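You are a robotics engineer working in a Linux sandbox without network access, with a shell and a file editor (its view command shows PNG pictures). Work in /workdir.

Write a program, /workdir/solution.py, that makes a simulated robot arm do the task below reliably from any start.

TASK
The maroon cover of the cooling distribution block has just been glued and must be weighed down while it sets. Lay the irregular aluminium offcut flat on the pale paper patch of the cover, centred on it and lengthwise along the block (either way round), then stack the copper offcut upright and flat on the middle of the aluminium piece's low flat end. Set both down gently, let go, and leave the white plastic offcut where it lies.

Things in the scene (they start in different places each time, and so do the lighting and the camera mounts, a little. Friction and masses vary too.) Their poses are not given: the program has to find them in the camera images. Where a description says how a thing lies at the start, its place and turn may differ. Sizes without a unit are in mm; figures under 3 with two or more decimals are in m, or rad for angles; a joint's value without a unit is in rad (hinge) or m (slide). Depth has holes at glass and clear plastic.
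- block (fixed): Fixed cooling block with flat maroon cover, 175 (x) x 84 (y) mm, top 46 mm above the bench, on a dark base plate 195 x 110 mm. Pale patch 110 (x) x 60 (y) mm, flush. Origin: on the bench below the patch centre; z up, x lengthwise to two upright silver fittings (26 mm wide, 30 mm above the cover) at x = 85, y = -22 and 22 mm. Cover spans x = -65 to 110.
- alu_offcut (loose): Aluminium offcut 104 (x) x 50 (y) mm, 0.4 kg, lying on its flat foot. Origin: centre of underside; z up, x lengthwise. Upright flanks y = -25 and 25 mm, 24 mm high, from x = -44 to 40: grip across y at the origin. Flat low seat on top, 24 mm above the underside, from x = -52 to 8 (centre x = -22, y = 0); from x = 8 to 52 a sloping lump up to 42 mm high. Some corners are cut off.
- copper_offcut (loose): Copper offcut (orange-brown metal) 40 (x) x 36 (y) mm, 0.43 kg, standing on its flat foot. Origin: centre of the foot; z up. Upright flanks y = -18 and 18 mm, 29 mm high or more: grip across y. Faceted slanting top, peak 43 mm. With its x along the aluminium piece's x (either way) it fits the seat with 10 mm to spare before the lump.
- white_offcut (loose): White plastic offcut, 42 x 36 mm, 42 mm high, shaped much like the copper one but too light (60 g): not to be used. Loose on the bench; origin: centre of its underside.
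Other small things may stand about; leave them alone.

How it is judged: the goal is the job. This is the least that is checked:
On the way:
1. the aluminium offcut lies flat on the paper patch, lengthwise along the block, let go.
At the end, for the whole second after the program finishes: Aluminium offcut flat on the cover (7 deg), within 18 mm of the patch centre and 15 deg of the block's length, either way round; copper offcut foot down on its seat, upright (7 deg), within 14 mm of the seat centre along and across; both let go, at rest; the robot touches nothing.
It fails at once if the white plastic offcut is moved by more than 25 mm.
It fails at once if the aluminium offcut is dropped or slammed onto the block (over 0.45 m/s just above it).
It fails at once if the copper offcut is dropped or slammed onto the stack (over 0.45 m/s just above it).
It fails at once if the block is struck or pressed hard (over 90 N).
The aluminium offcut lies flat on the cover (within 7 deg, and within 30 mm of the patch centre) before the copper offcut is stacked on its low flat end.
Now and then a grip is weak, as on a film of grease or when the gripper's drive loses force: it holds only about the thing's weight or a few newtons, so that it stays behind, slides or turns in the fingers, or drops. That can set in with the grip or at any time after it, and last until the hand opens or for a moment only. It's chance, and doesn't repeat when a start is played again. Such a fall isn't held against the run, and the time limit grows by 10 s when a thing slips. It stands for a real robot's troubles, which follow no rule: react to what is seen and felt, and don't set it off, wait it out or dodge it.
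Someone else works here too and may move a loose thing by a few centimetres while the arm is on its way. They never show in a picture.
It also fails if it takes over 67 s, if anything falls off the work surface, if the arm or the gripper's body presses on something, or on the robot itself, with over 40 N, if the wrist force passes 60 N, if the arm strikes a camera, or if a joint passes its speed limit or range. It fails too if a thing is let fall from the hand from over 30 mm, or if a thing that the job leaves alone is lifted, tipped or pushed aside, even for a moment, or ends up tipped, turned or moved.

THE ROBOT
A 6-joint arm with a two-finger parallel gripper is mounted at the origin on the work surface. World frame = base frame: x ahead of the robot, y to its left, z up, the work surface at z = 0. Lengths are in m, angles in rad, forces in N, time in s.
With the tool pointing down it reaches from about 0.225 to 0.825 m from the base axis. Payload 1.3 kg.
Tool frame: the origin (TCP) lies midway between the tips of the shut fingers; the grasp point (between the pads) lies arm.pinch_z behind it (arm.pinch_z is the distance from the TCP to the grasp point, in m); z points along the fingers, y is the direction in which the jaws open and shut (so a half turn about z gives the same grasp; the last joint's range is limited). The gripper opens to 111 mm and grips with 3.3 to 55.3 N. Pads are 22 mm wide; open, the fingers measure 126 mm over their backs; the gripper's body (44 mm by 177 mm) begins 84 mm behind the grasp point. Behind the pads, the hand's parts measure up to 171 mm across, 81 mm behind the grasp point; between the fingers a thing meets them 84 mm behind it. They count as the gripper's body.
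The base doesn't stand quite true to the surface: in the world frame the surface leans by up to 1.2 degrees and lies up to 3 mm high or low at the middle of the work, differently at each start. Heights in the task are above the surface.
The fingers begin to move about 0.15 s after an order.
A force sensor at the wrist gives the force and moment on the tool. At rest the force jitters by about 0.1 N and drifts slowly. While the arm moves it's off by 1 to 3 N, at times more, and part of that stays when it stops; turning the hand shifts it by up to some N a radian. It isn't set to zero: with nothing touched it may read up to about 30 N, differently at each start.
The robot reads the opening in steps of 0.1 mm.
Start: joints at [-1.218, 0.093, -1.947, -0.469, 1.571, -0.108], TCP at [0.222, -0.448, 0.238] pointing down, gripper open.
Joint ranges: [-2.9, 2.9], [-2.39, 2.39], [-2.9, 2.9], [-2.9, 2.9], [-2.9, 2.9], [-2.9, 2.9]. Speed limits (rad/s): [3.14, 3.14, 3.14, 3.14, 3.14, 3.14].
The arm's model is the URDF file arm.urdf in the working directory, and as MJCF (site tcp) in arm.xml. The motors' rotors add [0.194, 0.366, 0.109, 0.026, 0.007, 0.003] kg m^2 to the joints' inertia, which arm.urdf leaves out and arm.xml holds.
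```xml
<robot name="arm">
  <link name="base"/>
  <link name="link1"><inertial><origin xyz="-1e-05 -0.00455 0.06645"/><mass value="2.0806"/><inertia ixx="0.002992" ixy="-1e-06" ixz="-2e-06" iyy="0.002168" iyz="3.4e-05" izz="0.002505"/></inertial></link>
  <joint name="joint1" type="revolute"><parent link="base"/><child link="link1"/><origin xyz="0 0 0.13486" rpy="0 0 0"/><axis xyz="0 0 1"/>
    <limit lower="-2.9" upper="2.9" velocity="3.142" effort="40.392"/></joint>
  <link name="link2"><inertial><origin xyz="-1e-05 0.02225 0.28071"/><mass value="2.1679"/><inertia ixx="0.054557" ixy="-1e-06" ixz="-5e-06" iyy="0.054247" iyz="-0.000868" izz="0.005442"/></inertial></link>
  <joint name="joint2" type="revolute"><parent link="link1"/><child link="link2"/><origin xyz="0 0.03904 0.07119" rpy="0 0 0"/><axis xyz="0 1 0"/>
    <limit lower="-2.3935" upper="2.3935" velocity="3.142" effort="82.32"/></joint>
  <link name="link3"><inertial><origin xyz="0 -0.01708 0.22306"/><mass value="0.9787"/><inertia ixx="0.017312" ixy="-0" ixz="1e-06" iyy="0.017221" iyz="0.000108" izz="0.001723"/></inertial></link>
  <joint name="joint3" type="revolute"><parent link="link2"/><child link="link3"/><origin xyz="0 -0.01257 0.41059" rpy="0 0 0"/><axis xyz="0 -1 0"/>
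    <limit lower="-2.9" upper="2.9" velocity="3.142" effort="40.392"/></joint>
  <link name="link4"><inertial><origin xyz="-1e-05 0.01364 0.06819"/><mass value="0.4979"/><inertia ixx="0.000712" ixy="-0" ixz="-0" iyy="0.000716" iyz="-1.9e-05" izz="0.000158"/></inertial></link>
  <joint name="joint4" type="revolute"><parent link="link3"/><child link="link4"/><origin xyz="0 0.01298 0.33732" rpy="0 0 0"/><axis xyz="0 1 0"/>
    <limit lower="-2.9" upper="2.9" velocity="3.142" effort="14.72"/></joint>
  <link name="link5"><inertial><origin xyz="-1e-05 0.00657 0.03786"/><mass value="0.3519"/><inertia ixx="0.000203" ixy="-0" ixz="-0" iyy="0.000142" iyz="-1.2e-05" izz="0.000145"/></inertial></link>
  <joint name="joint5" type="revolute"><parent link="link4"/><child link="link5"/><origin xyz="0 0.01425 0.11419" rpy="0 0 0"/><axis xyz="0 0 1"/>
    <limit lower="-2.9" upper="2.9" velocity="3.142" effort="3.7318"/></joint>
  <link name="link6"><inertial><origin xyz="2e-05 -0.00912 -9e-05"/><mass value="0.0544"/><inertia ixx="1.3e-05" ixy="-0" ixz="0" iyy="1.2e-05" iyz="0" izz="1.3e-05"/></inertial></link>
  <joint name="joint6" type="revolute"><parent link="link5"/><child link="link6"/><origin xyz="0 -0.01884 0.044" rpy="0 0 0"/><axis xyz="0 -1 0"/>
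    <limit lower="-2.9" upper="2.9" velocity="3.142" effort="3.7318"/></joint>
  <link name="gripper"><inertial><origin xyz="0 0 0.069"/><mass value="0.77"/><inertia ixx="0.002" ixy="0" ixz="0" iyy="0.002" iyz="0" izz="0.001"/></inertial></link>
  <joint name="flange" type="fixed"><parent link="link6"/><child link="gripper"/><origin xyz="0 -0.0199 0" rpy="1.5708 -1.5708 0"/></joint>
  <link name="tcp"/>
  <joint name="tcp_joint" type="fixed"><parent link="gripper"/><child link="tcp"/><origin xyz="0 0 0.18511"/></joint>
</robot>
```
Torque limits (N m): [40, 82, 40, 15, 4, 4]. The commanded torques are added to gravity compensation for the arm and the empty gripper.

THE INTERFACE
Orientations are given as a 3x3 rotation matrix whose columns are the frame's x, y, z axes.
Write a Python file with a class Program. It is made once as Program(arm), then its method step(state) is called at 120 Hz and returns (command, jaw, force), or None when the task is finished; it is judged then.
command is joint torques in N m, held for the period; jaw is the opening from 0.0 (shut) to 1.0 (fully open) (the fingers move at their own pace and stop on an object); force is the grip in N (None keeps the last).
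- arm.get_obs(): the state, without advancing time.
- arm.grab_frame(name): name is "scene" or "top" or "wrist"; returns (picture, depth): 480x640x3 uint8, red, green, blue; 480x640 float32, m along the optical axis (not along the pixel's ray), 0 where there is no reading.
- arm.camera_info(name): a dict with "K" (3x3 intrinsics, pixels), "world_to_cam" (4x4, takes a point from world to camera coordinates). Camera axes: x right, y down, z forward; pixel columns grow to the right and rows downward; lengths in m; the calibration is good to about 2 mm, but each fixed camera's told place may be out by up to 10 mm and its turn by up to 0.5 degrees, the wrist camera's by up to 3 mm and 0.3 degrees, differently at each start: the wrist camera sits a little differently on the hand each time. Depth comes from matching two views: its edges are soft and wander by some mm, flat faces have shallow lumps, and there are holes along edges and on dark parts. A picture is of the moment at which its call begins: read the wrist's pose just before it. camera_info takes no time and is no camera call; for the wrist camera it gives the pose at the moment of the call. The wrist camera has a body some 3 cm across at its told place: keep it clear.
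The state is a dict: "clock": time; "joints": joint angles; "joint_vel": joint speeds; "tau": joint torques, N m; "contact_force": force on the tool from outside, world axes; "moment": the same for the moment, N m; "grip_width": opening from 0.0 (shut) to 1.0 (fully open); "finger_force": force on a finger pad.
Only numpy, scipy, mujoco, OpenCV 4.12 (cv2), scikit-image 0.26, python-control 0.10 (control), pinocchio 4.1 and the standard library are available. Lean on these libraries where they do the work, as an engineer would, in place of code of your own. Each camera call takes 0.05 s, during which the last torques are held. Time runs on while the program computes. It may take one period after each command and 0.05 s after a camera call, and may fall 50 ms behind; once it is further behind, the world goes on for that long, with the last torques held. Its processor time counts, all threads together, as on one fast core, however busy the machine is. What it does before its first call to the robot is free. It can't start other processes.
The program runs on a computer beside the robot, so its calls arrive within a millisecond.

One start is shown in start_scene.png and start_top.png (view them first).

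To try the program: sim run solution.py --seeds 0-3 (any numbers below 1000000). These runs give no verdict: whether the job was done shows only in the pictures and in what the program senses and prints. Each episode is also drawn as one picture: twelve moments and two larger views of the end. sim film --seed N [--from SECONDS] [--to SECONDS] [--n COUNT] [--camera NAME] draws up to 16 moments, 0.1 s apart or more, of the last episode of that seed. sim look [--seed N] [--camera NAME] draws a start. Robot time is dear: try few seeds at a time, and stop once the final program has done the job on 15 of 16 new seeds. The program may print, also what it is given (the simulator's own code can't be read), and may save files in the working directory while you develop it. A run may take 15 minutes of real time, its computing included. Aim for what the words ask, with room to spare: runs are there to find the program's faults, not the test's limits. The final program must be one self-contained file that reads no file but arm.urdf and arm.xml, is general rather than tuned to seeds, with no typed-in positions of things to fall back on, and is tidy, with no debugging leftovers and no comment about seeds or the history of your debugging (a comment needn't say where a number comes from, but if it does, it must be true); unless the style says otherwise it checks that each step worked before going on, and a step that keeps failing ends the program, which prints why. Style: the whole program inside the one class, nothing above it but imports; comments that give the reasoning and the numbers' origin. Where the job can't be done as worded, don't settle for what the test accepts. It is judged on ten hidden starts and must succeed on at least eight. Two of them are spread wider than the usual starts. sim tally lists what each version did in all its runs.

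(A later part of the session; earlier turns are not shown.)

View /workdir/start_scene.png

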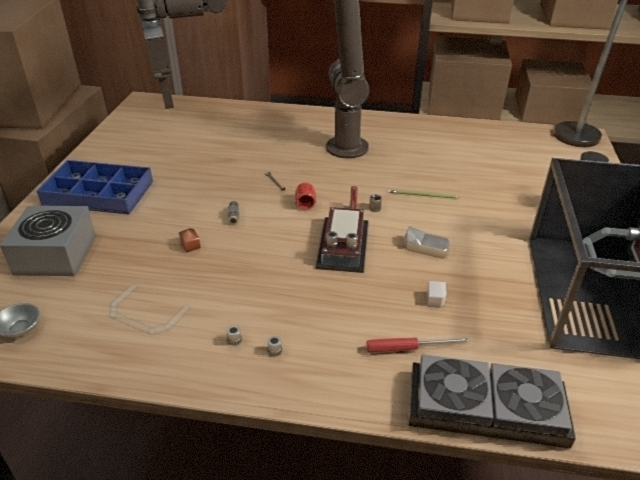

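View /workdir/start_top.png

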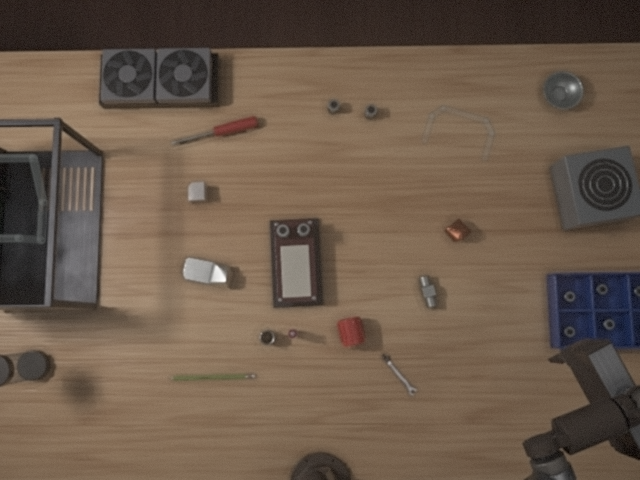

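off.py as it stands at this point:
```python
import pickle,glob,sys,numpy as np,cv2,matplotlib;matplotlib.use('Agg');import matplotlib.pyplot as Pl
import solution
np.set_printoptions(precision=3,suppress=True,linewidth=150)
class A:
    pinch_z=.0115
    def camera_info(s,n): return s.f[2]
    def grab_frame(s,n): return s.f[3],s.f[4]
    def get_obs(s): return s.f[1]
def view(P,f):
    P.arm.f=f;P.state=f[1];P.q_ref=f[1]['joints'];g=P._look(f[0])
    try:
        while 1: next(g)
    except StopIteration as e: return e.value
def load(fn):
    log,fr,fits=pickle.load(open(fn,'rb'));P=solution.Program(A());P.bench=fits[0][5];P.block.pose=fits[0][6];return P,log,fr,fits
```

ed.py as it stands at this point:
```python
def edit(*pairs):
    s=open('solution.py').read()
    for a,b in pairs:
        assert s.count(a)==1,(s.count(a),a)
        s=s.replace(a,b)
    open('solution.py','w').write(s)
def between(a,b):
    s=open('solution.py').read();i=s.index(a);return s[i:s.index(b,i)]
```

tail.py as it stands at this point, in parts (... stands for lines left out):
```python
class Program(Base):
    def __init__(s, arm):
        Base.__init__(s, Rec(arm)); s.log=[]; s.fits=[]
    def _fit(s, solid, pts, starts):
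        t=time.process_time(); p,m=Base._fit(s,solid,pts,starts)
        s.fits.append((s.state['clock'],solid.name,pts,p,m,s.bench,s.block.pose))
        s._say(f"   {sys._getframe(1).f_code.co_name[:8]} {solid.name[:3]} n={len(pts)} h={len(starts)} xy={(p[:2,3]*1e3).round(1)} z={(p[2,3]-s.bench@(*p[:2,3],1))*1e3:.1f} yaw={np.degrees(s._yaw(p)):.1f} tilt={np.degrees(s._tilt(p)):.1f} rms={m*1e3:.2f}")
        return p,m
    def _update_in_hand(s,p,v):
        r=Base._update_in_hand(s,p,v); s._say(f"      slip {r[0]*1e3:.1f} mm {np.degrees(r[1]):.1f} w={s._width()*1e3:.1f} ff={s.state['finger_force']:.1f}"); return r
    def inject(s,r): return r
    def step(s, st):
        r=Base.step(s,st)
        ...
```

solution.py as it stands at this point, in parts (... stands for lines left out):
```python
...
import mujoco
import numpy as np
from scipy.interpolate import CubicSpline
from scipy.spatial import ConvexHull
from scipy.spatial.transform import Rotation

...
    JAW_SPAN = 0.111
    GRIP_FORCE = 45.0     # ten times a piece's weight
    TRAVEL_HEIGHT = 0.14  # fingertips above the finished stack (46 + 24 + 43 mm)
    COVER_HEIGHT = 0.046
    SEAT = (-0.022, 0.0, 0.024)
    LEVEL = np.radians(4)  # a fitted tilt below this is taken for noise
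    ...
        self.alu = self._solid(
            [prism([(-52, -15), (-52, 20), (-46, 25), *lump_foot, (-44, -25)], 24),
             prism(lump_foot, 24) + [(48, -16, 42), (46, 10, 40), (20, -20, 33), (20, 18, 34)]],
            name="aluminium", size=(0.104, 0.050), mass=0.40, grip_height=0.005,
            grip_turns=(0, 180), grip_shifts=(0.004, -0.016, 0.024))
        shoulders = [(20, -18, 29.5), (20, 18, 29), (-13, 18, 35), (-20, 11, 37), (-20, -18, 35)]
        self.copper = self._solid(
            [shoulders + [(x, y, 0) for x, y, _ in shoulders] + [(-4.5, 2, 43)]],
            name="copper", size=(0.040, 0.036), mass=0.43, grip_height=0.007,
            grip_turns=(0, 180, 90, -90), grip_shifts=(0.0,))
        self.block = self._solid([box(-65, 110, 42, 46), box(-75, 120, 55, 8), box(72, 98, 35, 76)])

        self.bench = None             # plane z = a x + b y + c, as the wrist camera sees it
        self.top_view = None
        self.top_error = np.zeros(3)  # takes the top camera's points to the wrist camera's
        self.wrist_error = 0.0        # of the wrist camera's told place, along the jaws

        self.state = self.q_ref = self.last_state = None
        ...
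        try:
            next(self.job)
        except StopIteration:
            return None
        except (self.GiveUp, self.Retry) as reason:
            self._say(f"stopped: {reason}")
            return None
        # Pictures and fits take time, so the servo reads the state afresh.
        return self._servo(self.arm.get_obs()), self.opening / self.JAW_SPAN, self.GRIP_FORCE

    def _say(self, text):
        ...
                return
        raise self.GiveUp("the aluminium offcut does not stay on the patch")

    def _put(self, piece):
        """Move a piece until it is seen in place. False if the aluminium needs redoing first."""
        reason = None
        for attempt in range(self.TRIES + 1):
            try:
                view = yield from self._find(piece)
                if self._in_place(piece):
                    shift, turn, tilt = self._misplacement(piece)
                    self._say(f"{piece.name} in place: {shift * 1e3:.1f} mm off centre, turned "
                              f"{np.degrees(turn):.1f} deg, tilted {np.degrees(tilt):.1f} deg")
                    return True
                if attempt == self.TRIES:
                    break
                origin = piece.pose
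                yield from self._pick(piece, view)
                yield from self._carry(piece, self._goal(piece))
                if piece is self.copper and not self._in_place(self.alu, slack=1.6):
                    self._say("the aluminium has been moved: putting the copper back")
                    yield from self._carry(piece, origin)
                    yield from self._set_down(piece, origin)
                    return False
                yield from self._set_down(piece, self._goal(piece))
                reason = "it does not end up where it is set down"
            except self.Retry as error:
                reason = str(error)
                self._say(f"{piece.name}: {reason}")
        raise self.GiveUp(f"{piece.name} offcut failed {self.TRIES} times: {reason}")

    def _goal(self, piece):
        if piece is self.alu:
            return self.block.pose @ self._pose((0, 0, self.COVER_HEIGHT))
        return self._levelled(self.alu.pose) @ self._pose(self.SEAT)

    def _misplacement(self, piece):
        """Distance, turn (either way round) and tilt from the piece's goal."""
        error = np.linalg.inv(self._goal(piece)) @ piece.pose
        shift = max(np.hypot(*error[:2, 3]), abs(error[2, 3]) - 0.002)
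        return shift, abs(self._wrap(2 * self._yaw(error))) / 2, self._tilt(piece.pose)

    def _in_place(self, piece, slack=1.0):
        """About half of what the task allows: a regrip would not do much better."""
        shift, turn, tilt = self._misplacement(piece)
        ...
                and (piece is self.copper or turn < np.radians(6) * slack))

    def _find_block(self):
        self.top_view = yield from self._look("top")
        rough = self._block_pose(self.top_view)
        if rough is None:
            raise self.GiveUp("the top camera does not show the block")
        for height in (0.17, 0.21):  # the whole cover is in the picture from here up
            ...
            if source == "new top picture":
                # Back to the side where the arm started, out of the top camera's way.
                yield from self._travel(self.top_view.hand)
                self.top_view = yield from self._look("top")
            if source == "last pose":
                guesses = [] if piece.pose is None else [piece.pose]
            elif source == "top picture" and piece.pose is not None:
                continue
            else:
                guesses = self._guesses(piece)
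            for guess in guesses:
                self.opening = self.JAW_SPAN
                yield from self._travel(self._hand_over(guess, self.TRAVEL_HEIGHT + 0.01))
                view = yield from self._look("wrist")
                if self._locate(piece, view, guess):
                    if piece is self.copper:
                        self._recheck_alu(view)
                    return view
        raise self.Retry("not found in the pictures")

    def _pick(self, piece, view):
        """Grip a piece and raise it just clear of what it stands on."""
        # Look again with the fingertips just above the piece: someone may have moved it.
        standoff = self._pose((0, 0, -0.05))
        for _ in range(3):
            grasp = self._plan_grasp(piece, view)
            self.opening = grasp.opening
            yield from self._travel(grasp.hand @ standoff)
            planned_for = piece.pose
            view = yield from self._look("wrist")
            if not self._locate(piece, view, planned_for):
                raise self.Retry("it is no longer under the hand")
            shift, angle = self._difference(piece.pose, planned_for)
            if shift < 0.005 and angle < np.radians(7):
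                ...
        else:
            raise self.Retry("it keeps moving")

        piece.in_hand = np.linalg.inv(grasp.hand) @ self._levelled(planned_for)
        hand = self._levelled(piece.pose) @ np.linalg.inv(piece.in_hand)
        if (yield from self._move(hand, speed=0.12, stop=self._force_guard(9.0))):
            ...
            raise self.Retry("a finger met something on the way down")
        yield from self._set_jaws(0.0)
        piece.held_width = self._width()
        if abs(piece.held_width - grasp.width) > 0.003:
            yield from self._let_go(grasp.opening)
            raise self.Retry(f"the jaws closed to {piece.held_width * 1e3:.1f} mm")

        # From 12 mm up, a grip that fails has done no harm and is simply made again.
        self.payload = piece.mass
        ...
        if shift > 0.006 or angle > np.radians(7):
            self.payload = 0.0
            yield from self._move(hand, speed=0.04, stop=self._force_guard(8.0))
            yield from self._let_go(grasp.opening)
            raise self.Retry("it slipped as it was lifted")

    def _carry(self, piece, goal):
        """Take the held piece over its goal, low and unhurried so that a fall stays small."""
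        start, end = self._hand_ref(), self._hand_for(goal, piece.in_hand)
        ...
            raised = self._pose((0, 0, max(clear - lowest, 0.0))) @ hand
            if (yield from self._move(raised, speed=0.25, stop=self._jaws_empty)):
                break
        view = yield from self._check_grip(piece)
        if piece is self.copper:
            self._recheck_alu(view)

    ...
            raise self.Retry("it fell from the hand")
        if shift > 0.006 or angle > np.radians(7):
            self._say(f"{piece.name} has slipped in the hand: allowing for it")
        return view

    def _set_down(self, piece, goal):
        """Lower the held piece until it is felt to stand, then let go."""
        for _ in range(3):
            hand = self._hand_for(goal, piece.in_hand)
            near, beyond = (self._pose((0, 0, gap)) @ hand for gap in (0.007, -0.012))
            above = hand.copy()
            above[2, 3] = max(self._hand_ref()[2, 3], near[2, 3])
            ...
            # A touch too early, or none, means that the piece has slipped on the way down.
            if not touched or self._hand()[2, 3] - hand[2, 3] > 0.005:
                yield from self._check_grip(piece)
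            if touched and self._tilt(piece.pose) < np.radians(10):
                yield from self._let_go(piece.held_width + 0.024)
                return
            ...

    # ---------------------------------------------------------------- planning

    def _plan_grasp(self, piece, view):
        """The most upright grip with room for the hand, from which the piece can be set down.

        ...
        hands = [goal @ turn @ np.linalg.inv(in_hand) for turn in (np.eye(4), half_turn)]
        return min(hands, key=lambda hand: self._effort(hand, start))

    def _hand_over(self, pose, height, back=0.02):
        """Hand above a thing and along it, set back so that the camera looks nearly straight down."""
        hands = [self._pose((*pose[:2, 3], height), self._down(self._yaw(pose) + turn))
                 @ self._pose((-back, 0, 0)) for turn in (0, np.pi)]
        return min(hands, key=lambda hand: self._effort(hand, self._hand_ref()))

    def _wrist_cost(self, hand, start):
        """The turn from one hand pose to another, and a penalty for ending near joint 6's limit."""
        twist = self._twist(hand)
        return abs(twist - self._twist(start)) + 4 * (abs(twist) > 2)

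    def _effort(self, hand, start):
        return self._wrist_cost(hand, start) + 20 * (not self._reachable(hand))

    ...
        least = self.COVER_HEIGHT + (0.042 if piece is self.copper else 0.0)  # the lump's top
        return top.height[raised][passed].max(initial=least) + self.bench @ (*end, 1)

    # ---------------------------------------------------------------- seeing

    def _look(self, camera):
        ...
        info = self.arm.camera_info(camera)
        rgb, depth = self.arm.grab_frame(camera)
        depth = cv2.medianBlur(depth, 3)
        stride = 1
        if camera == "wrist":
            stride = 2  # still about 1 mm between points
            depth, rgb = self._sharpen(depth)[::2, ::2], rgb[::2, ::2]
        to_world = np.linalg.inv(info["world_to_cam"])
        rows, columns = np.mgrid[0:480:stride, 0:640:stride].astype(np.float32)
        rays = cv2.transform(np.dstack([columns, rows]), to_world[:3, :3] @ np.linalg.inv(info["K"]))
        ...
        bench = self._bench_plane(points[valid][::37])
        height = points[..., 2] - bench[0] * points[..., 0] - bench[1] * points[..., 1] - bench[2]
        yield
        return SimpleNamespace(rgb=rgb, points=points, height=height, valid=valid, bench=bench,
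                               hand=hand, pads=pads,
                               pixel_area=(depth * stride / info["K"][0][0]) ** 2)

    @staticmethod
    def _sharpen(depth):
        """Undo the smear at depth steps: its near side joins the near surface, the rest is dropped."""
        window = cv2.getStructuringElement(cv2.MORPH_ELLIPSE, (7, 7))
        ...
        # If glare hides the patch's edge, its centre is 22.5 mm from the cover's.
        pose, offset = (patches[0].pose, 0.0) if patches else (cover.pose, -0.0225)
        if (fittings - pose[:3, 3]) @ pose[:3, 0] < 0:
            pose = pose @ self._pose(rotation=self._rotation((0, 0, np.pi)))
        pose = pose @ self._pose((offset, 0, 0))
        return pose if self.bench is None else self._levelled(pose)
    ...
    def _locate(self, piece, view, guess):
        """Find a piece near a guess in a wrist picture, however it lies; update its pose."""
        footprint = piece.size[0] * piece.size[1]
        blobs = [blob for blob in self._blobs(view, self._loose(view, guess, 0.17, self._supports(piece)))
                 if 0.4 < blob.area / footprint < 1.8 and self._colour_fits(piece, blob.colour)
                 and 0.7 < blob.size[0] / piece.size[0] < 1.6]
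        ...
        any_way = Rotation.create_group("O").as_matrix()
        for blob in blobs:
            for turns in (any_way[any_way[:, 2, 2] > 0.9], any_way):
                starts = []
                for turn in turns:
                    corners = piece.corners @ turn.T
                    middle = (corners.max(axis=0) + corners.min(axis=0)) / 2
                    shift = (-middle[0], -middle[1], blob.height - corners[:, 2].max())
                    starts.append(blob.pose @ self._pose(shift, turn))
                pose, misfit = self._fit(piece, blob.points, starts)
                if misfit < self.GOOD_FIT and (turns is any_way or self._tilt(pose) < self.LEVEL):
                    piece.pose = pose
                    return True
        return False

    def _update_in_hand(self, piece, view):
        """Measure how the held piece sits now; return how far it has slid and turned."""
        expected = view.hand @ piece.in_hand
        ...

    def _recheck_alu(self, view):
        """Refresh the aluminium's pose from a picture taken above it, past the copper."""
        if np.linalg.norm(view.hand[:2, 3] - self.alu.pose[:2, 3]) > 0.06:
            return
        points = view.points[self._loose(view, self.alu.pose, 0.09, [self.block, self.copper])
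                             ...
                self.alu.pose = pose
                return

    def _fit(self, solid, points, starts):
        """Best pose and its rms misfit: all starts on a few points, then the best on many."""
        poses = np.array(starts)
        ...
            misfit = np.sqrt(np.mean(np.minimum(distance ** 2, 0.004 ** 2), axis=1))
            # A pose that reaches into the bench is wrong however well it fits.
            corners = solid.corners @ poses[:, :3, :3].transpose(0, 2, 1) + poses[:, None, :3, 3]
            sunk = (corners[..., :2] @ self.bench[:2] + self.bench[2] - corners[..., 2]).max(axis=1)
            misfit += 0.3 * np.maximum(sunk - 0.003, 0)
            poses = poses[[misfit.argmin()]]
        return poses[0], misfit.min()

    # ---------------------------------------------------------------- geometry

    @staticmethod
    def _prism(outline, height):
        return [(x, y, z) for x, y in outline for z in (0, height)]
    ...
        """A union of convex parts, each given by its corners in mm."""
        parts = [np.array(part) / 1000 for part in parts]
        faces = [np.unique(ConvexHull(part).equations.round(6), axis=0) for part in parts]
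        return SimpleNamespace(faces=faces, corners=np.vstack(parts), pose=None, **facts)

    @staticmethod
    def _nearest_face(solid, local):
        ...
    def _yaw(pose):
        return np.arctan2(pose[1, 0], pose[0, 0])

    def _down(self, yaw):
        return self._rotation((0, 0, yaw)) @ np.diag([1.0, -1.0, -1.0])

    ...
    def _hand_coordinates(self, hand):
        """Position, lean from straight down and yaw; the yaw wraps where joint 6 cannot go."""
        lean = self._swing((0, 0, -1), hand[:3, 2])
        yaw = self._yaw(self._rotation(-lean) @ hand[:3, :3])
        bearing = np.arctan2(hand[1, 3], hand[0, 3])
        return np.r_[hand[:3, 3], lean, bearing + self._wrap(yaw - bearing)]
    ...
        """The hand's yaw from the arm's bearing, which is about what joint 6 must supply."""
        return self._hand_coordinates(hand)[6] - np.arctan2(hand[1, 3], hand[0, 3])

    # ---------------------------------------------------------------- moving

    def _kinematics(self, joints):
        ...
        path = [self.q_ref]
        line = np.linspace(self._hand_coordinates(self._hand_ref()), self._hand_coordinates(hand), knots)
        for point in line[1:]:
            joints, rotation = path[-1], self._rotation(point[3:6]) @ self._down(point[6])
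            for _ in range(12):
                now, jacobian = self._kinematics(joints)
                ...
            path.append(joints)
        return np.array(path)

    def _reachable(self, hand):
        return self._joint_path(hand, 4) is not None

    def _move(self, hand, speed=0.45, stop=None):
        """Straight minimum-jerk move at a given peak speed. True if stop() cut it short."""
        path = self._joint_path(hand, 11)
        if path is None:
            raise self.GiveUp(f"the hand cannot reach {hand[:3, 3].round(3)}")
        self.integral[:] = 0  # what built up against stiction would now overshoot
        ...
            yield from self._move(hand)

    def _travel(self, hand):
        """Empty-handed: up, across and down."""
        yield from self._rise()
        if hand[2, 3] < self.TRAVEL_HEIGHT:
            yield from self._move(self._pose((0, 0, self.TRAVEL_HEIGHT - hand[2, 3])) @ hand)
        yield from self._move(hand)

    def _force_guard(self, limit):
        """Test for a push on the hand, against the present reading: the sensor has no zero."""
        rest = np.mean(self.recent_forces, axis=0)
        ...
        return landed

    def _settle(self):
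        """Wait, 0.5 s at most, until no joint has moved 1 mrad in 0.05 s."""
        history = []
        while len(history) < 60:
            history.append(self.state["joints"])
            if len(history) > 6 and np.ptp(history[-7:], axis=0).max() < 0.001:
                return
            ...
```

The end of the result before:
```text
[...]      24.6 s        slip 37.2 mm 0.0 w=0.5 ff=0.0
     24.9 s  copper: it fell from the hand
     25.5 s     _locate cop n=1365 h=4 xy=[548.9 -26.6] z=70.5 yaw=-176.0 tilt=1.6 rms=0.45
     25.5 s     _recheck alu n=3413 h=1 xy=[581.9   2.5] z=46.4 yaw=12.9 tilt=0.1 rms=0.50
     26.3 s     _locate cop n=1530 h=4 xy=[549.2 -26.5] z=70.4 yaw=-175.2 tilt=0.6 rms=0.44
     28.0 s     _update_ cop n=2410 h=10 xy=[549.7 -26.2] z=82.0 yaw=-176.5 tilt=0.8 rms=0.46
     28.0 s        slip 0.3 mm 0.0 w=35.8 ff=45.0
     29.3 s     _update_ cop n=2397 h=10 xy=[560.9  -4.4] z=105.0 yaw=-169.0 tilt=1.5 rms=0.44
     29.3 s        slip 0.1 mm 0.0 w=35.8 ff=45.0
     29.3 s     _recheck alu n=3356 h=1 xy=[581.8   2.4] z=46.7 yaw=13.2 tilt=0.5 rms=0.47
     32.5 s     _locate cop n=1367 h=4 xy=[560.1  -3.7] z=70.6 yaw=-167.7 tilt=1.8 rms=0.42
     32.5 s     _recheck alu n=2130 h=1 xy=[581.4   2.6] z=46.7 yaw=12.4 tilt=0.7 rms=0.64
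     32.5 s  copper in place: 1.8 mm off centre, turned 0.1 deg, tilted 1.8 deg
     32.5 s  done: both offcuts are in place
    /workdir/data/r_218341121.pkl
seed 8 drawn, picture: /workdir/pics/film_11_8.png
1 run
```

```bash
cd /workdir; cat > t3.py <<'E'
from off import *
f,a=Pl.subplots(2,4,figsize=(22,11))
for r,fn in enumerate(('data/r_218258705.pkl','data/r_218299952.pkl')):
    P,log,fr,fits=load(fn);v=view(P,fr[-1]);a[r,0].imshow(fr[-1][3]);a[r,1].imshow(fr[-1][3][120:280,240:400]);h=v.height.copy();h[~v.valid]=np.nan;a[r,2].imshow(h[60:140,120:200],cmap='turbo',vmin=0,vmax=.05)
P,log,fr,fits=load(fn)
x=[x for x in fr if x[1]['clock']>29.5];a[0,3].imshow(x[0][3]);a[1,3].imshow(x[1][3])
Pl.tight_layout();Pl.savefig('m.png',dpi=85)
E
python3 t3.py; sim film --seed 7 --from 28 --to 29.1 --n 12 --camera scene
```

View /workdir/m.png

```text
picture: /workdir/pics/part_0_7.png
```

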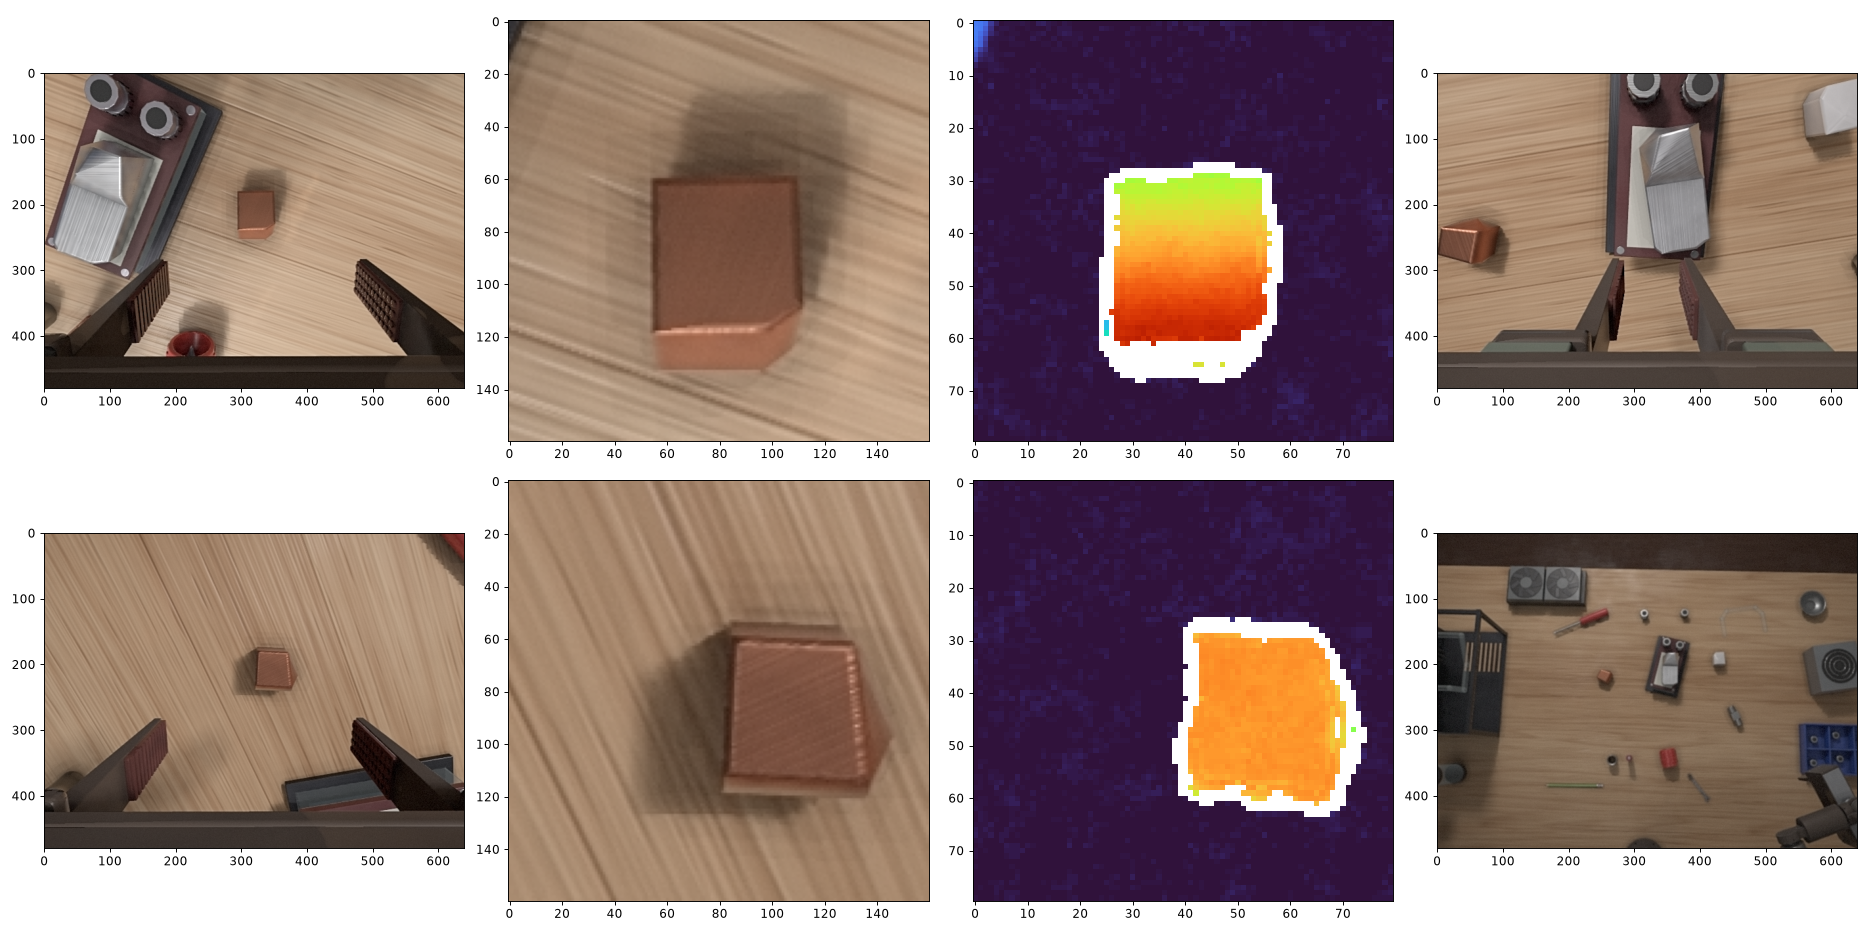

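```bash
cd /workdir; cp solution.py v1.py; cat > e4.py <<'E'
from ed import *
edit(
("import ConvexHull","import ConvexHull, cKDTree"),
("    TRIES = 5 ","    TRIES = 6 "),
(between("    def _put(","    def _goal("),'''    def _put(self, piece):
        """Move a piece until it is seen in place. False if the aluminium needs redoing first."""
        reason = None
        for attempt in range(self.TRIES + 1):
            try:
                view = yield from self._find(piece)
                if self._must_wait(piece):
                    if self._lowest(piece, piece.pose) < self.COVER_HEIGHT / 2:
                        self._say("the aluminium has been shifted: laying it again")
                        return False
                elif self._in_place(piece):
                    shift, turn, tilt = self._misplacement(piece)
                    self._say(f"{piece.name} in place: {shift * 1e3:.1f} mm off centre, turned "
                              f"{np.degrees(turn):.1f} deg, tilted {np.degrees(tilt):.1f} deg")
                    return True
                if attempt < self.TRIES:
                    yield from self._transfer(piece, view)
                    reason = "it does not end up in place"
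            except self.Retry as error:
                reason = str(error)
                self._say(f"{piece.name}: {reason}")
        raise self.GiveUp(f"{piece.name} offcut failed {self.TRIES} times: {reason}")

    def _transfer(self, piece, view):
        plan = yield from self._pick(piece, view)
        target = plan.target
        from_goal = np.linalg.inv(self._goal(piece)) @ target
        yield from self._carry(piece, target)
        if plan.final:  # the picture from above the goal may have shown it elsewhere
            target = self._goal(piece) @ from_goal
            if self._must_wait(piece):
                target = self._pose(self._free_spot(piece, view)[:3, 3], target[:3, :3])
                yield from self._carry(piece, target)
        yield from self._set_down(piece, target)

    def _must_wait(self, piece):
        """The copper stays off the block while the aluminium is clearly out of place."""
        return piece is self.copper and not self._in_place(self.alu, slack=1.5)

'''),
(between("            for guess in guesses:","    def _pick("),'''            for guess in guesses:
                view = yield from self._inspect(piece, guess)
                if view and np.linalg.norm(piece.pose[:2, 3] - guess[:2, 3]) > 0.06:
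                    view = yield from self._inspect(piece, piece.pose)  # it was seen too obliquely
                if view:
                    return view
        raise self.Retry("not found in the pictures")

    def _inspect(self, piece, guess):
        """Look down on a place; return the picture if the piece is in it."""
        yield from self._rise()
        self.opening = self.JAW_SPAN
        yield from self._move(self._hand_over(guess, self.TRAVEL_HEIGHT + 0.01))
        view = yield from self._look("wrist")
        found = self._locate(piece, view, guess)
        if piece is self.copper:
            self._recheck_alu(view)
        return view if found else None

'''),
('''of what it stands on."""''','''of what it stands on; return the plan used."""'''),
("""            grasp = self._plan_grasp(piece, view)
            self.opening = grasp.opening
            yield from self._travel(grasp.hand @ standoff)
            planned_for = piece.pose
            view = yield from self._look("wrist")
            if not self._locate(piece, view, planned_for):
""","""            plan = self._plan(piece, view)
            self.opening = plan.opening
            yield from self._travel(plan.hand @ standoff)
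            planned_for = piece.pose
            view = yield from self._look("wrist")
            if not self._locate(piece, view, planned_for):
"""),
("np.linalg.inv(grasp.hand)","np.linalg.inv(plan.hand)"),
("""grasp.width) > 0.003:
            yield from self._let_go(grasp.opening)""","""plan.width) > 0.003:
            yield from self._let_go(plan.opening)"""),
("""            yield from self._let_go(grasp.opening)
            raise self.Retry("it slipped as it was lifted")
""","""            yield from self._let_go(plan.opening)
            raise self.Retry("it slipped as it was lifted")
        return plan
"""),
(between("    def _carry(","        view = yield from self._check_grip(piece)\n        if piece"),'''    def _carry(self, piece, target):
        """Take the held piece over a target, no higher than need be, so that a fall stays small."""
        def raised(hand, height):
            return self._pose((0, 0, max(height - self._lowest(piece, hand @ piece.in_hand), 0))) @ hand

        start, end = self._hand_ref(), target @ np.linalg.inv(piece.in_hand)
        free, tallest = self._survey_way(piece, start[:2, 3], end[:2, 3])
        low = 0.025  # clears the thin things that the top camera's depth cannot show
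        high = max(low, tallest + 0.016)
        way = [raised(start, high), raised(end, high)]
        if tallest > 0 and free * self._difference(start, end)[0] > 0.06 and self._lean(start) < 0.1:
            first, last = self._hand_coordinates(start), self._hand_coordinates(end)
            last[2] = first[2]
            before_block = self._hand_pose(first + free * (last - first))
            way[:1] = raised(start, low), raised(before_block, low), raised(before_block, high)
        for hand in way:
            if (yield from self._move(hand, speed=0.25, stop=self._jaws_empty)):
                break
'''),
("def _set_down(self, piece, goal)","def _set_down(self, piece, target)"),
("hand = self._hand_for(goal, piece.in_hand)\n            near","hand = target @ np.linalg.inv(piece.in_hand)\n            near"),
("self._tilt(piece.pose) < np.radians(10)","self._difference(piece.pose, target)[1] < np.radians(10)"),
(between("    def _plan_grasp(","    def _hand_over("),'''    def _plan(self, piece, view):
        """Choose a grip and a target together: the hand as upright as may be, with room for it.

        An upright piece is gripped from straight above. For one that has fallen askew or on its
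        side, the hand shares the tilt between picking up and setting down.
        """
        pose, now = self._levelled(piece.pose), self._hand_ref()
        obstacles = self._obstacles(piece, view)
        grips = [grip for grip in piece.grips if self._lean(pose @ grip.pose) < self.MAX_LEAN]
        for final, targets in self._targets(piece, view):
            options = []
            for grip, target in itertools.product(grips, targets):
                pick, place = pose @ grip.pose, target @ grip.pose
                # On the block the jaws must open sideways, away from the lump and the fittings.
                lengthwise = final and abs(place[:3, 1] @ self.block.pose[:3, 0]) > 0.5
                if self._lean(place) < self.MAX_LEAN and not lengthwise:
                    cost = (grip.cost + 3 * (self._lean(pick) ** 2 + self._lean(place) ** 2)
                            + 0.05 * (self._wrist_cost(pick, now) + self._wrist_cost(place, pick)))
                    options.append((cost, grip, target, pick, place))
            openings = {}
            for _, grip, target, pick, place in sorted(options, key=lambda option: option[0]):
                if id(grip) not in openings:
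                    openings[id(grip)] = self._reachable(pick) and self._room(pick, grip.width, obstacles)
                if openings[id(grip)] and self._reachable(place):
                    return SimpleNamespace(hand=pick, width=grip.width, opening=openings[id(grip)],
                                           target=target, final=final)
        raise self.Retry("it lies so that no grip can set it on its foot")

    def _grips(self, piece, height, turns, shifts):
        """Hand poses in the piece's frame, costed so that the task's own grip comes first."""
        grips = []
        for turn, shift, pitch, short in itertools.product(turns, shifts, range(0, 360, 15), (0, 0.007)):
            pose = (self._pose((shift, 0, height + self.arm.pinch_z), self._down(np.radians(turn)))
                    @ self._turn(y=np.radians(pitch)) @ self._pose((0, 0, self.arm.pinch_z - short)))
            across_x = turn % 180 != 0
            grips.append(SimpleNamespace(pose=pose, width=piece.size[0 if across_x else 1],
                                         cost=across_x + 30 * abs(shift - shifts[0]) + 50 * short))
        return grips

    def _targets(self, piece, view):
        """Poses to set a piece down in, best kind first, each kind with whether it is the goal."""
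        quarters = np.arange(4) * np.pi / 2
        if not self._must_wait(piece):
            yield True, [self._goal(piece) @ self._turn(z=turn) for turn in quarters]
        spot = self._free_spot(piece, view)
        yield False, [spot @ self._turn(z=turn) for turn in np.arange(8) * np.pi / 4]
        if piece is self.copper:
            # Halfway there: on its side, peak away from the robot, the way the hand can lean.
            sides = [spot @ self._turn(z=yaw) @ self._turn(y=np.pi / 2) @ self._turn(z=turn)
                     for yaw in (-1.0, 1.0) for turn in quarters]
            yield False, [self._pose((0, 0, -self._lowest(piece, side))) @ side for side in sides]

    def _free_spot(self, piece, view):
        """The nearest clear place on the bench within easy reach, its x away from the robot."""
        others = view.points[self._loose(view, piece.pose, 0.3, [piece])][:, :2]
        taken = cKDTree(np.vstack([self._standing()[:, :2], others, self.alu.pose[:2, 3]]))
        reach, bearing = np.mgrid[0.42:0.63:0.02, -0.5:0.51:0.04].reshape(2, -1)
        spots = np.c_[reach * np.cos(bearing), reach * np.sin(bearing)]
        room = taken.query(spots, k=[8])[0][:, 0]  # the eighth nearest, to pass over stray points
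        best = np.argmin(np.linalg.norm(spots - piece.pose[:2, 3], axis=1) - 20 * np.minimum(room, 0.09))
        rotation = self._rotation(self._swing((0, 0, 1), self._up())) @ self._rotation((0, 0, bearing[best]))
        return self._pose((*spots[best], self.bench @ (*spots[best], 1)), rotation)

    def _obstacles(self, piece, view):
        """Points on all else near a piece, filled down to the bench: upright sides are not seen."""
        points, height = view.points[::3, ::3], view.height[::3, ::3]
        near = view.valid[::3, ::3] & (np.linalg.norm(points - piece.pose[:3, 3], axis=2) < 0.2)
        near[near] = self._distance(piece, points[near]) > 0.005
        points, height = points[near], height[near]
        return np.vstack([points] + [points[height > drop] - (0, 0, drop)
                                     for drop in np.arange(0.012, 0.09, 0.012)])

    def _room(self, hand, width, obstacles):
        """The widest opening with which the hand fits at a pose, 2 mm or more to spare, or None."""
        x, y, z = self._apply(np.linalg.inv(hand), obstacles).T
        body = (z < -0.085) & (abs(x) < 0.03) & (abs(y) < 0.095)
        camera = (z < -0.14) & (abs(x - 0.05) < 0.045) & (abs(y) < 0.04)
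        finger = 0.0095 + 0.5 * np.maximum(-z - 0.05, 0)  # thicker towards its root
        for opening in width + np.array([0.03, 0.02, 0.012, 0.007]):
            fingers = (z < 0.002) & (abs(x) < 0.0135) & (abs(y) < opening / 2 + finger)
            if np.sum(body | camera | fingers) <= 4:  # a stray point or two is noise
                return opening
        return None

'''),
("""        return min(hands, key=lambda hand: self._effort(hand, self._hand_ref()))
""","""        return min(hands, key=lambda hand: (not self._reachable(hand),
                                            self._wrist_cost(hand, self._hand_ref())))
"""),
(between("    def _effort(","    # ---------------------------------------------------------------- seeing"),'''    def _standing(self):
        """x, y and height of all that the top camera saw clear of its depth noise."""
        return self.top_view.standing + (*self.top_error[:2], 0)

    def _survey_way(self, piece, start, end):
        """The share of a carry that is free at its start, and the height of what follows."""
        things = self._standing()
        for offcut in (self.alu, self.copper):
            if offcut.seen_at is not None:  # it has been taken from there
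                things = things[np.linalg.norm(things[:, :2] - offcut.seen_at, axis=1) > offcut.radius + 0.01]
        things = things[things[:, 2] < 0.12]  # anything taller in the work area was the arm
        if piece is self.copper:
            corners = self._apply(self.alu.pose, self.alu.corners)
            things = np.vstack([things, np.c_[corners[:, :2], self._height(corners)]])
        way = np.linspace(start, end, 21)
        gap = np.linalg.norm(things[:, None, :2] - way, axis=2) - piece.radius
        # Anything but the block may have been moved by a few centimetres since.
        loose = self._distance(self.block, things) > 0.015
        passed = gap.min(axis=1) < 0.012 + 0.04 * loose
        crowded = (gap < (0.035 + 0.03 * loose)[:, None]).any(axis=0)
        free = max(crowded.argmax() - 1, 0) / 20 if crowded.any() else 1.0
        return free, things[passed, 2].max(initial=0.0)

'''),
("""        stride = 1
        if camera == "wrist":
            stride = 2  # still about 1 mm between points
            depth, rgb = self._sharpen(depth)[::2, ::2], rgb[::2, ::2]
""","""        raw, stride = depth, 1
        if camera == "wrist":
            stride = 2  # still about 1 mm between points
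            depth, raw, rgb = self._sharpen(raw)[::2, ::2], raw[::2, ::2], rgb[::2, ::2]
"""),
(between("        yield\n        return SimpleNamespace(rgb","    @staticmethod\n    def _sharpen"),'''        standing = valid & (height > 0.015)
        yield
        return SimpleNamespace(
            rgb=rgb, points=points, height=height, valid=valid, bench=bench, hand=hand, pads=pads,
            eye=eye, rays=rays, raw=raw * (own == 0), pixel_area=(depth * stride / info["K"][0][0]) ** 2,
            standing=np.c_[points[standing][:, :2], height[standing]])

'''),
("""                if view:
                    return view
""","""                if view:
                    if source != "last pose":
                        piece.seen_at = guess[:2, 3]
                    return view
"""),
("""                self.top_view = yield from self._look("top")
            if""","""                self.top_view = yield from self._look("top")
                self.alu.seen_at = self.copper.seen_at = None
            if"""),
("pose = pose @ self._pose(rotation=self._rotation((0, 0, np.pi)))","pose = pose @ self._turn(z=np.pi)"),
("guess, 0.17,","guess, 0.25,"),
("                starts = []\n","                starts = [guess]\n"),
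("""                pose, misfit = self._fit(piece, blob.points, starts)
""","""                judge = self._outline_judge(piece, view, blob) if turns is any_way else None
                pose, misfit = self._fit(piece, blob.points, starts, judge)
"""),
("""    def _update_in_hand(""",'''    def _outline_judge(self, piece, view, blob):
        """A score for poses: how the depth picture that they would give differs from the real one.

        A piece on its side shows one flat face, which fits several ways; its outline decides.
        """
        window = tuple(slice(max(axis.min() - 15, 0), axis.max() + 15) for axis in blob.index)
        rays, seen = view.rays[window], view.raw[window]
        behind = (view.bench @ (*view.eye[:2], 1) - view.eye[2]) / (rays @ (*-view.bench[:2], 1))
        for solid in self._supports(piece):
            behind = self._render(solid, solid.pose, view.eye, rays, behind)

        def difference(pose):
            drawn = cv2.GaussianBlur(self._render(piece, pose, view.eye, rays, behind), (0, 0), 1.0)
            return np.mean(np.minimum((drawn - seen)[seen > 0] ** 2, 0.015 ** 2))
        return difference

    @staticmethod
    def _render(solid, pose, eye, rays, depth):
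        """Draw a solid into a depth picture, by clipping each ray against each part's faces."""
        eye, rays = (eye - pose[:3, 3]) @ pose[:3, :3], rays @ pose[:3, :3]
        for faces in solid.faces:
            rate = rays @ faces[:, :3].T + 1e-12
            crossing = -(faces[:, :3] @ eye + faces[:, 3]) / rate
            enter = np.where(rate < 0, crossing, -np.inf).max(axis=2)
            leave = np.where(rate > 0, crossing, np.inf).min(axis=2)
            depth = np.where(enter < leave, np.minimum(enter, depth), depth)
        return depth

    def _update_in_hand('''),
("self.alu.pose[:2, 3]) > 0.06:","self.alu.pose[:2, 3]) > 0.1:"),
("def _fit(self, solid, points, starts):","def _fit(self, solid, points, starts, judge=None):"),
(between("            sunk = (corners","\n    # ---------------------------------------------------------------- geometry"),'''            misfit += 0.3 * np.maximum(-self._height(corners).min(axis=1) - 0.003, 0)
            best = misfit.argmin()
            if judge and len(poses) > 1:
                best = min(np.flatnonzero(misfit < misfit[best] + 0.0005), key=lambda i: judge(poses[i]))
            poses = poses[[best]]
        return poses[0], misfit[best]
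'''),
("""        return SimpleNamespace(faces=faces, corners=np.vstack(parts), pose=None, **facts)
""","""        corners = np.vstack(parts)
        return SimpleNamespace(faces=faces, corners=corners, radius=np.hypot(*corners[:, :2].T).max(),
                               pose=None, seen_at=None, **facts)
"""),
("""mass=0.40, grip_height=0.005,
            grip_turns=(0, 180), grip_shifts=(0.004, -0.016, 0.024))""","mass=0.40)"),
("""mass=0.43, grip_height=0.007,
            grip_turns=(0, 180, 90, -90), grip_shifts=(0.0,))""","mass=0.43)"),
("""box(72, 98, 35, 76)])
""","""box(72, 98, 35, 76)])
        # The grasp point goes to the centre of mass (the lump puts the aluminium's at x = 4 mm),
        # so that a weak grip has little reason to let the piece swing.
        self.alu.grips = self._grips(self.alu, 0.005, (0, 180), (0.004, -0.016, 0.024))
        self.copper.grips = self._grips(self.copper, 0.007, (0, 180, 90, -90), (0.0,))
"""),
("    COVER_HEIGHT =","    WRIST_HEIGHT = 0.125  # least for the wrist's joints: clears things as tall as the fittings\n    MAX_LEAN = np.radians(52)  # half a quarter turn, and a little\n    COVER_HEIGHT ="),
("""    def _down(self""",'''    def _turn(self, y=0.0, z=0.0):
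        return self._pose(rotation=self._rotation((0, y, z)))

    def _height(self, points):
        return points[..., 2] - points[..., :2] @ self.bench[:2] - self.bench[2]

    def _lowest(self, piece, pose):
        return self._height(self._apply(pose, piece.corners)).min()

    @staticmethod
    def _lean(hand):
        return np.arccos(min(max(-hand[2, 2], -1), 1))

    def _down(self'''),
(between("        yaw = self._yaw(self._rotation(-lean)","    # ---------------------------------------------------------------- moving"),'''        return np.r_[hand[:3, 3], lean, np.arctan2(hand[1, 3], hand[0, 3]) + self._twist(hand)]

    def _hand_pose(self, coordinates):
        return self._pose(coordinates[:3], self._rotation(coordinates[3:6]) @ self._down(coordinates[6]))

    def _twist(self, hand):
        """The hand's yaw, lean taken out, from the arm's bearing: about what joint 6 supplies."""
        yaw = np.arctan2(hand[1, 0] + hand[0, 1], hand[0, 0] - hand[1, 1])
        return self._wrap(yaw - np.arctan2(hand[1, 3], hand[0, 3]))

'''),
("self._rotation(point[3:6]) @ self._down(point[6])","self._hand_pose(point)[:3, :3]"),
("""                return None
            path.append""","""                return None
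            if min(self.data.body(link).xpos[2] for link in ("link4", "link6")) < self.WRIST_HEIGHT:
                return None
            path.append"""),
("""    def _reachable(self, hand):
""","""    def _reachable(self, hand):
        if self._lean(hand) > 0.2:  # a leaning wrist can stick out as far as the tall things around
            things = self._standing()
            wrist = self._apply(hand, np.array([0, 0, -0.18]))
            if np.sum(np.linalg.norm(things[things[:, 2] > 0.1, :2] - wrist[:2], axis=1) < 0.1) > 20:
                return False
"""),
(between('''        """Empty-handed: up''',"    def _force_guard"),'''        """Empty-handed: up, across and down, unless it is only a small correction."""
        shift, angle = self._difference(hand, self._hand_ref())
        if shift > 0.01 or angle > 0.2:
            yield from self._rise()
            if hand[2, 3] < self.TRAVEL_HEIGHT:
                yield from self._move(self._pose((0, 0, self.TRAVEL_HEIGHT - hand[2, 3])) @ hand)
        yield from self._move(hand)

'''),
('''until no joint has moved 1 mrad in 0.05 s."""''','''until no joint has moved 1 mrad, nor the jaws 1 mm, in 0.05 s."""'''),
('history.append(self.state["joints"])','history.append((*self.state["joints"], self._width()))'),
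)
E
python3 e4.py
sed -i 's/def _fit(s, solid, pts, starts)/def _fit(s, solid, pts, starts, judge=None)/; s/Base._fit(s,solid,pts,starts)/Base._fit(s,solid,pts,starts,judge)/' tail.py
python3 - <<'E'
s=open('/workdir/tail.py').read()
s=s.replace("    def inject(s,r): return r","""    def _plan(s,p,v):
        r=Base._plan(s,p,v); pl=r.target@np.linalg.inv(s._levelled(p.pose))@r.hand
        s._say(f"      plan final={r.final} lean {np.degrees(s._lean(r.hand)):.0f}/{np.degrees(s._lean(pl)):.0f} twist {s._twist(r.hand):.1f}/{s._twist(pl):.1f} w={r.width} open={r.opening:.3f} tgt={r.target[:3,3].round(3)} tilt {np.degrees(s._tilt(r.target)):.0f}"); return r
    def inject(s,r): return r""")
open('/workdir/tail.py','w').write(s)
E
cat > t4.py <<'E'
from off import *
import time
for fn in ('data/r_218258705.pkl','data/r_218299952.pkl'):
    P,log,fr,fits=load(fn);P.top_view=view(P,fr[0]);P.alu.pose=[f for f in fits if f[1]=='aluminium'][-1][3]
    for F in fr[-5:]:
        v=view(P,F);t=time.time();g=P._pose(fits[-1][3][:3,3]);ok=P._locate(P.copper,v,g);p=P.copper.pose;t1=time.time()
        print(ok,p[:3,3],p[:3,2],p[:3,1],round(t1-t,3),end=' ')
        try:
            r=P._plan(P.copper,v);pl=r.target@np.linalg.inv(p)@r.hand;print(r.final,np.degrees([P._lean(r.hand),P._lean(pl),P._tilt(r.target)]),r.target[:3,3],r.opening,round(time.time()-t1,3))
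        except Exception as e: print(repr(e))
    h=r.hand;print(abs(P._hand_pose(P._hand_coordinates(h))-h).max())
E
OMP_NUM_THREADS=1 python3 t4.py
```

```text
True [ 0.512 -0.078  0.038] [-0.481 -0.177 -0.859] [ 0.353 -0.935 -0.006] 0.018 False [29.162 29.523 90.   ] [ 0.507 -0.113  0.023] 0.066 0.015
True [ 0.511 -0.078  0.038] [-0.473 -0.185 -0.861] [ 0.354 -0.935  0.006] 0.017 False [29.483 29.523 90.   ] [ 0.507 -0.113  0.023] 0.066 0.015
True [ 0.511 -0.079  0.039] [-0.477 -0.173 -0.862] [ 0.379 -0.925 -0.025] 0.016 False [29.553 29.523 90.   ] [ 0.507 -0.113  0.023] 0.066 0.015
True [ 0.511 -0.079  0.039] [-0.477 -0.181 -0.86 ] [ 0.346 -0.938  0.006] 0.018 Retry('it lies so that no grip can set it on its foot')
True [ 0.511 -0.078  0.039] [-0.475 -0.181 -0.861] [ 0.368 -0.93  -0.007] 0.018 False [29.429 29.523 90.   ] [ 0.507 -0.113  0.023] 0.066 0.017
6.661338147750939e-16
True [0.578 0.148 0.041] [ 0.003 -0.027  1.   ] [0.381 0.924 0.024] 0.005 True [0.874 0.995 0.   ] [ 0.579 -0.052  0.072] 0.066 0.006
True [0.578 0.148 0.041] [-0.002 -0.031  1.   ] [0.503 0.864 0.028] 0.005 True [0.874 0.835 0.   ] [ 0.579 -0.052  0.072] 0.066 0.006
True [0.579 0.148 0.041] [-0.014 -0.017  1.   ] [0.481 0.877 0.021] 0.005 True [0.874 0.533 0.   ] [ 0.579 -0.052  0.072] 0.066 0.006
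True [0.578 0.148 0.041] [ 0.011 -0.012  1.   ] [0.436 0.9   0.006] 0.005 True [0.874 1.725 0.   ] [ 0.579 -0.052  0.072] 0.066 0.005
True [0.577 0.148 0.041] [-0.001 -0.028  1.   ] [0.487 0.873 0.025] 0.005 True [0.874 0.861 0.   ] [ 0.579 -0.052  0.072] 0.066 0.005
5.551115123125783e-16
```

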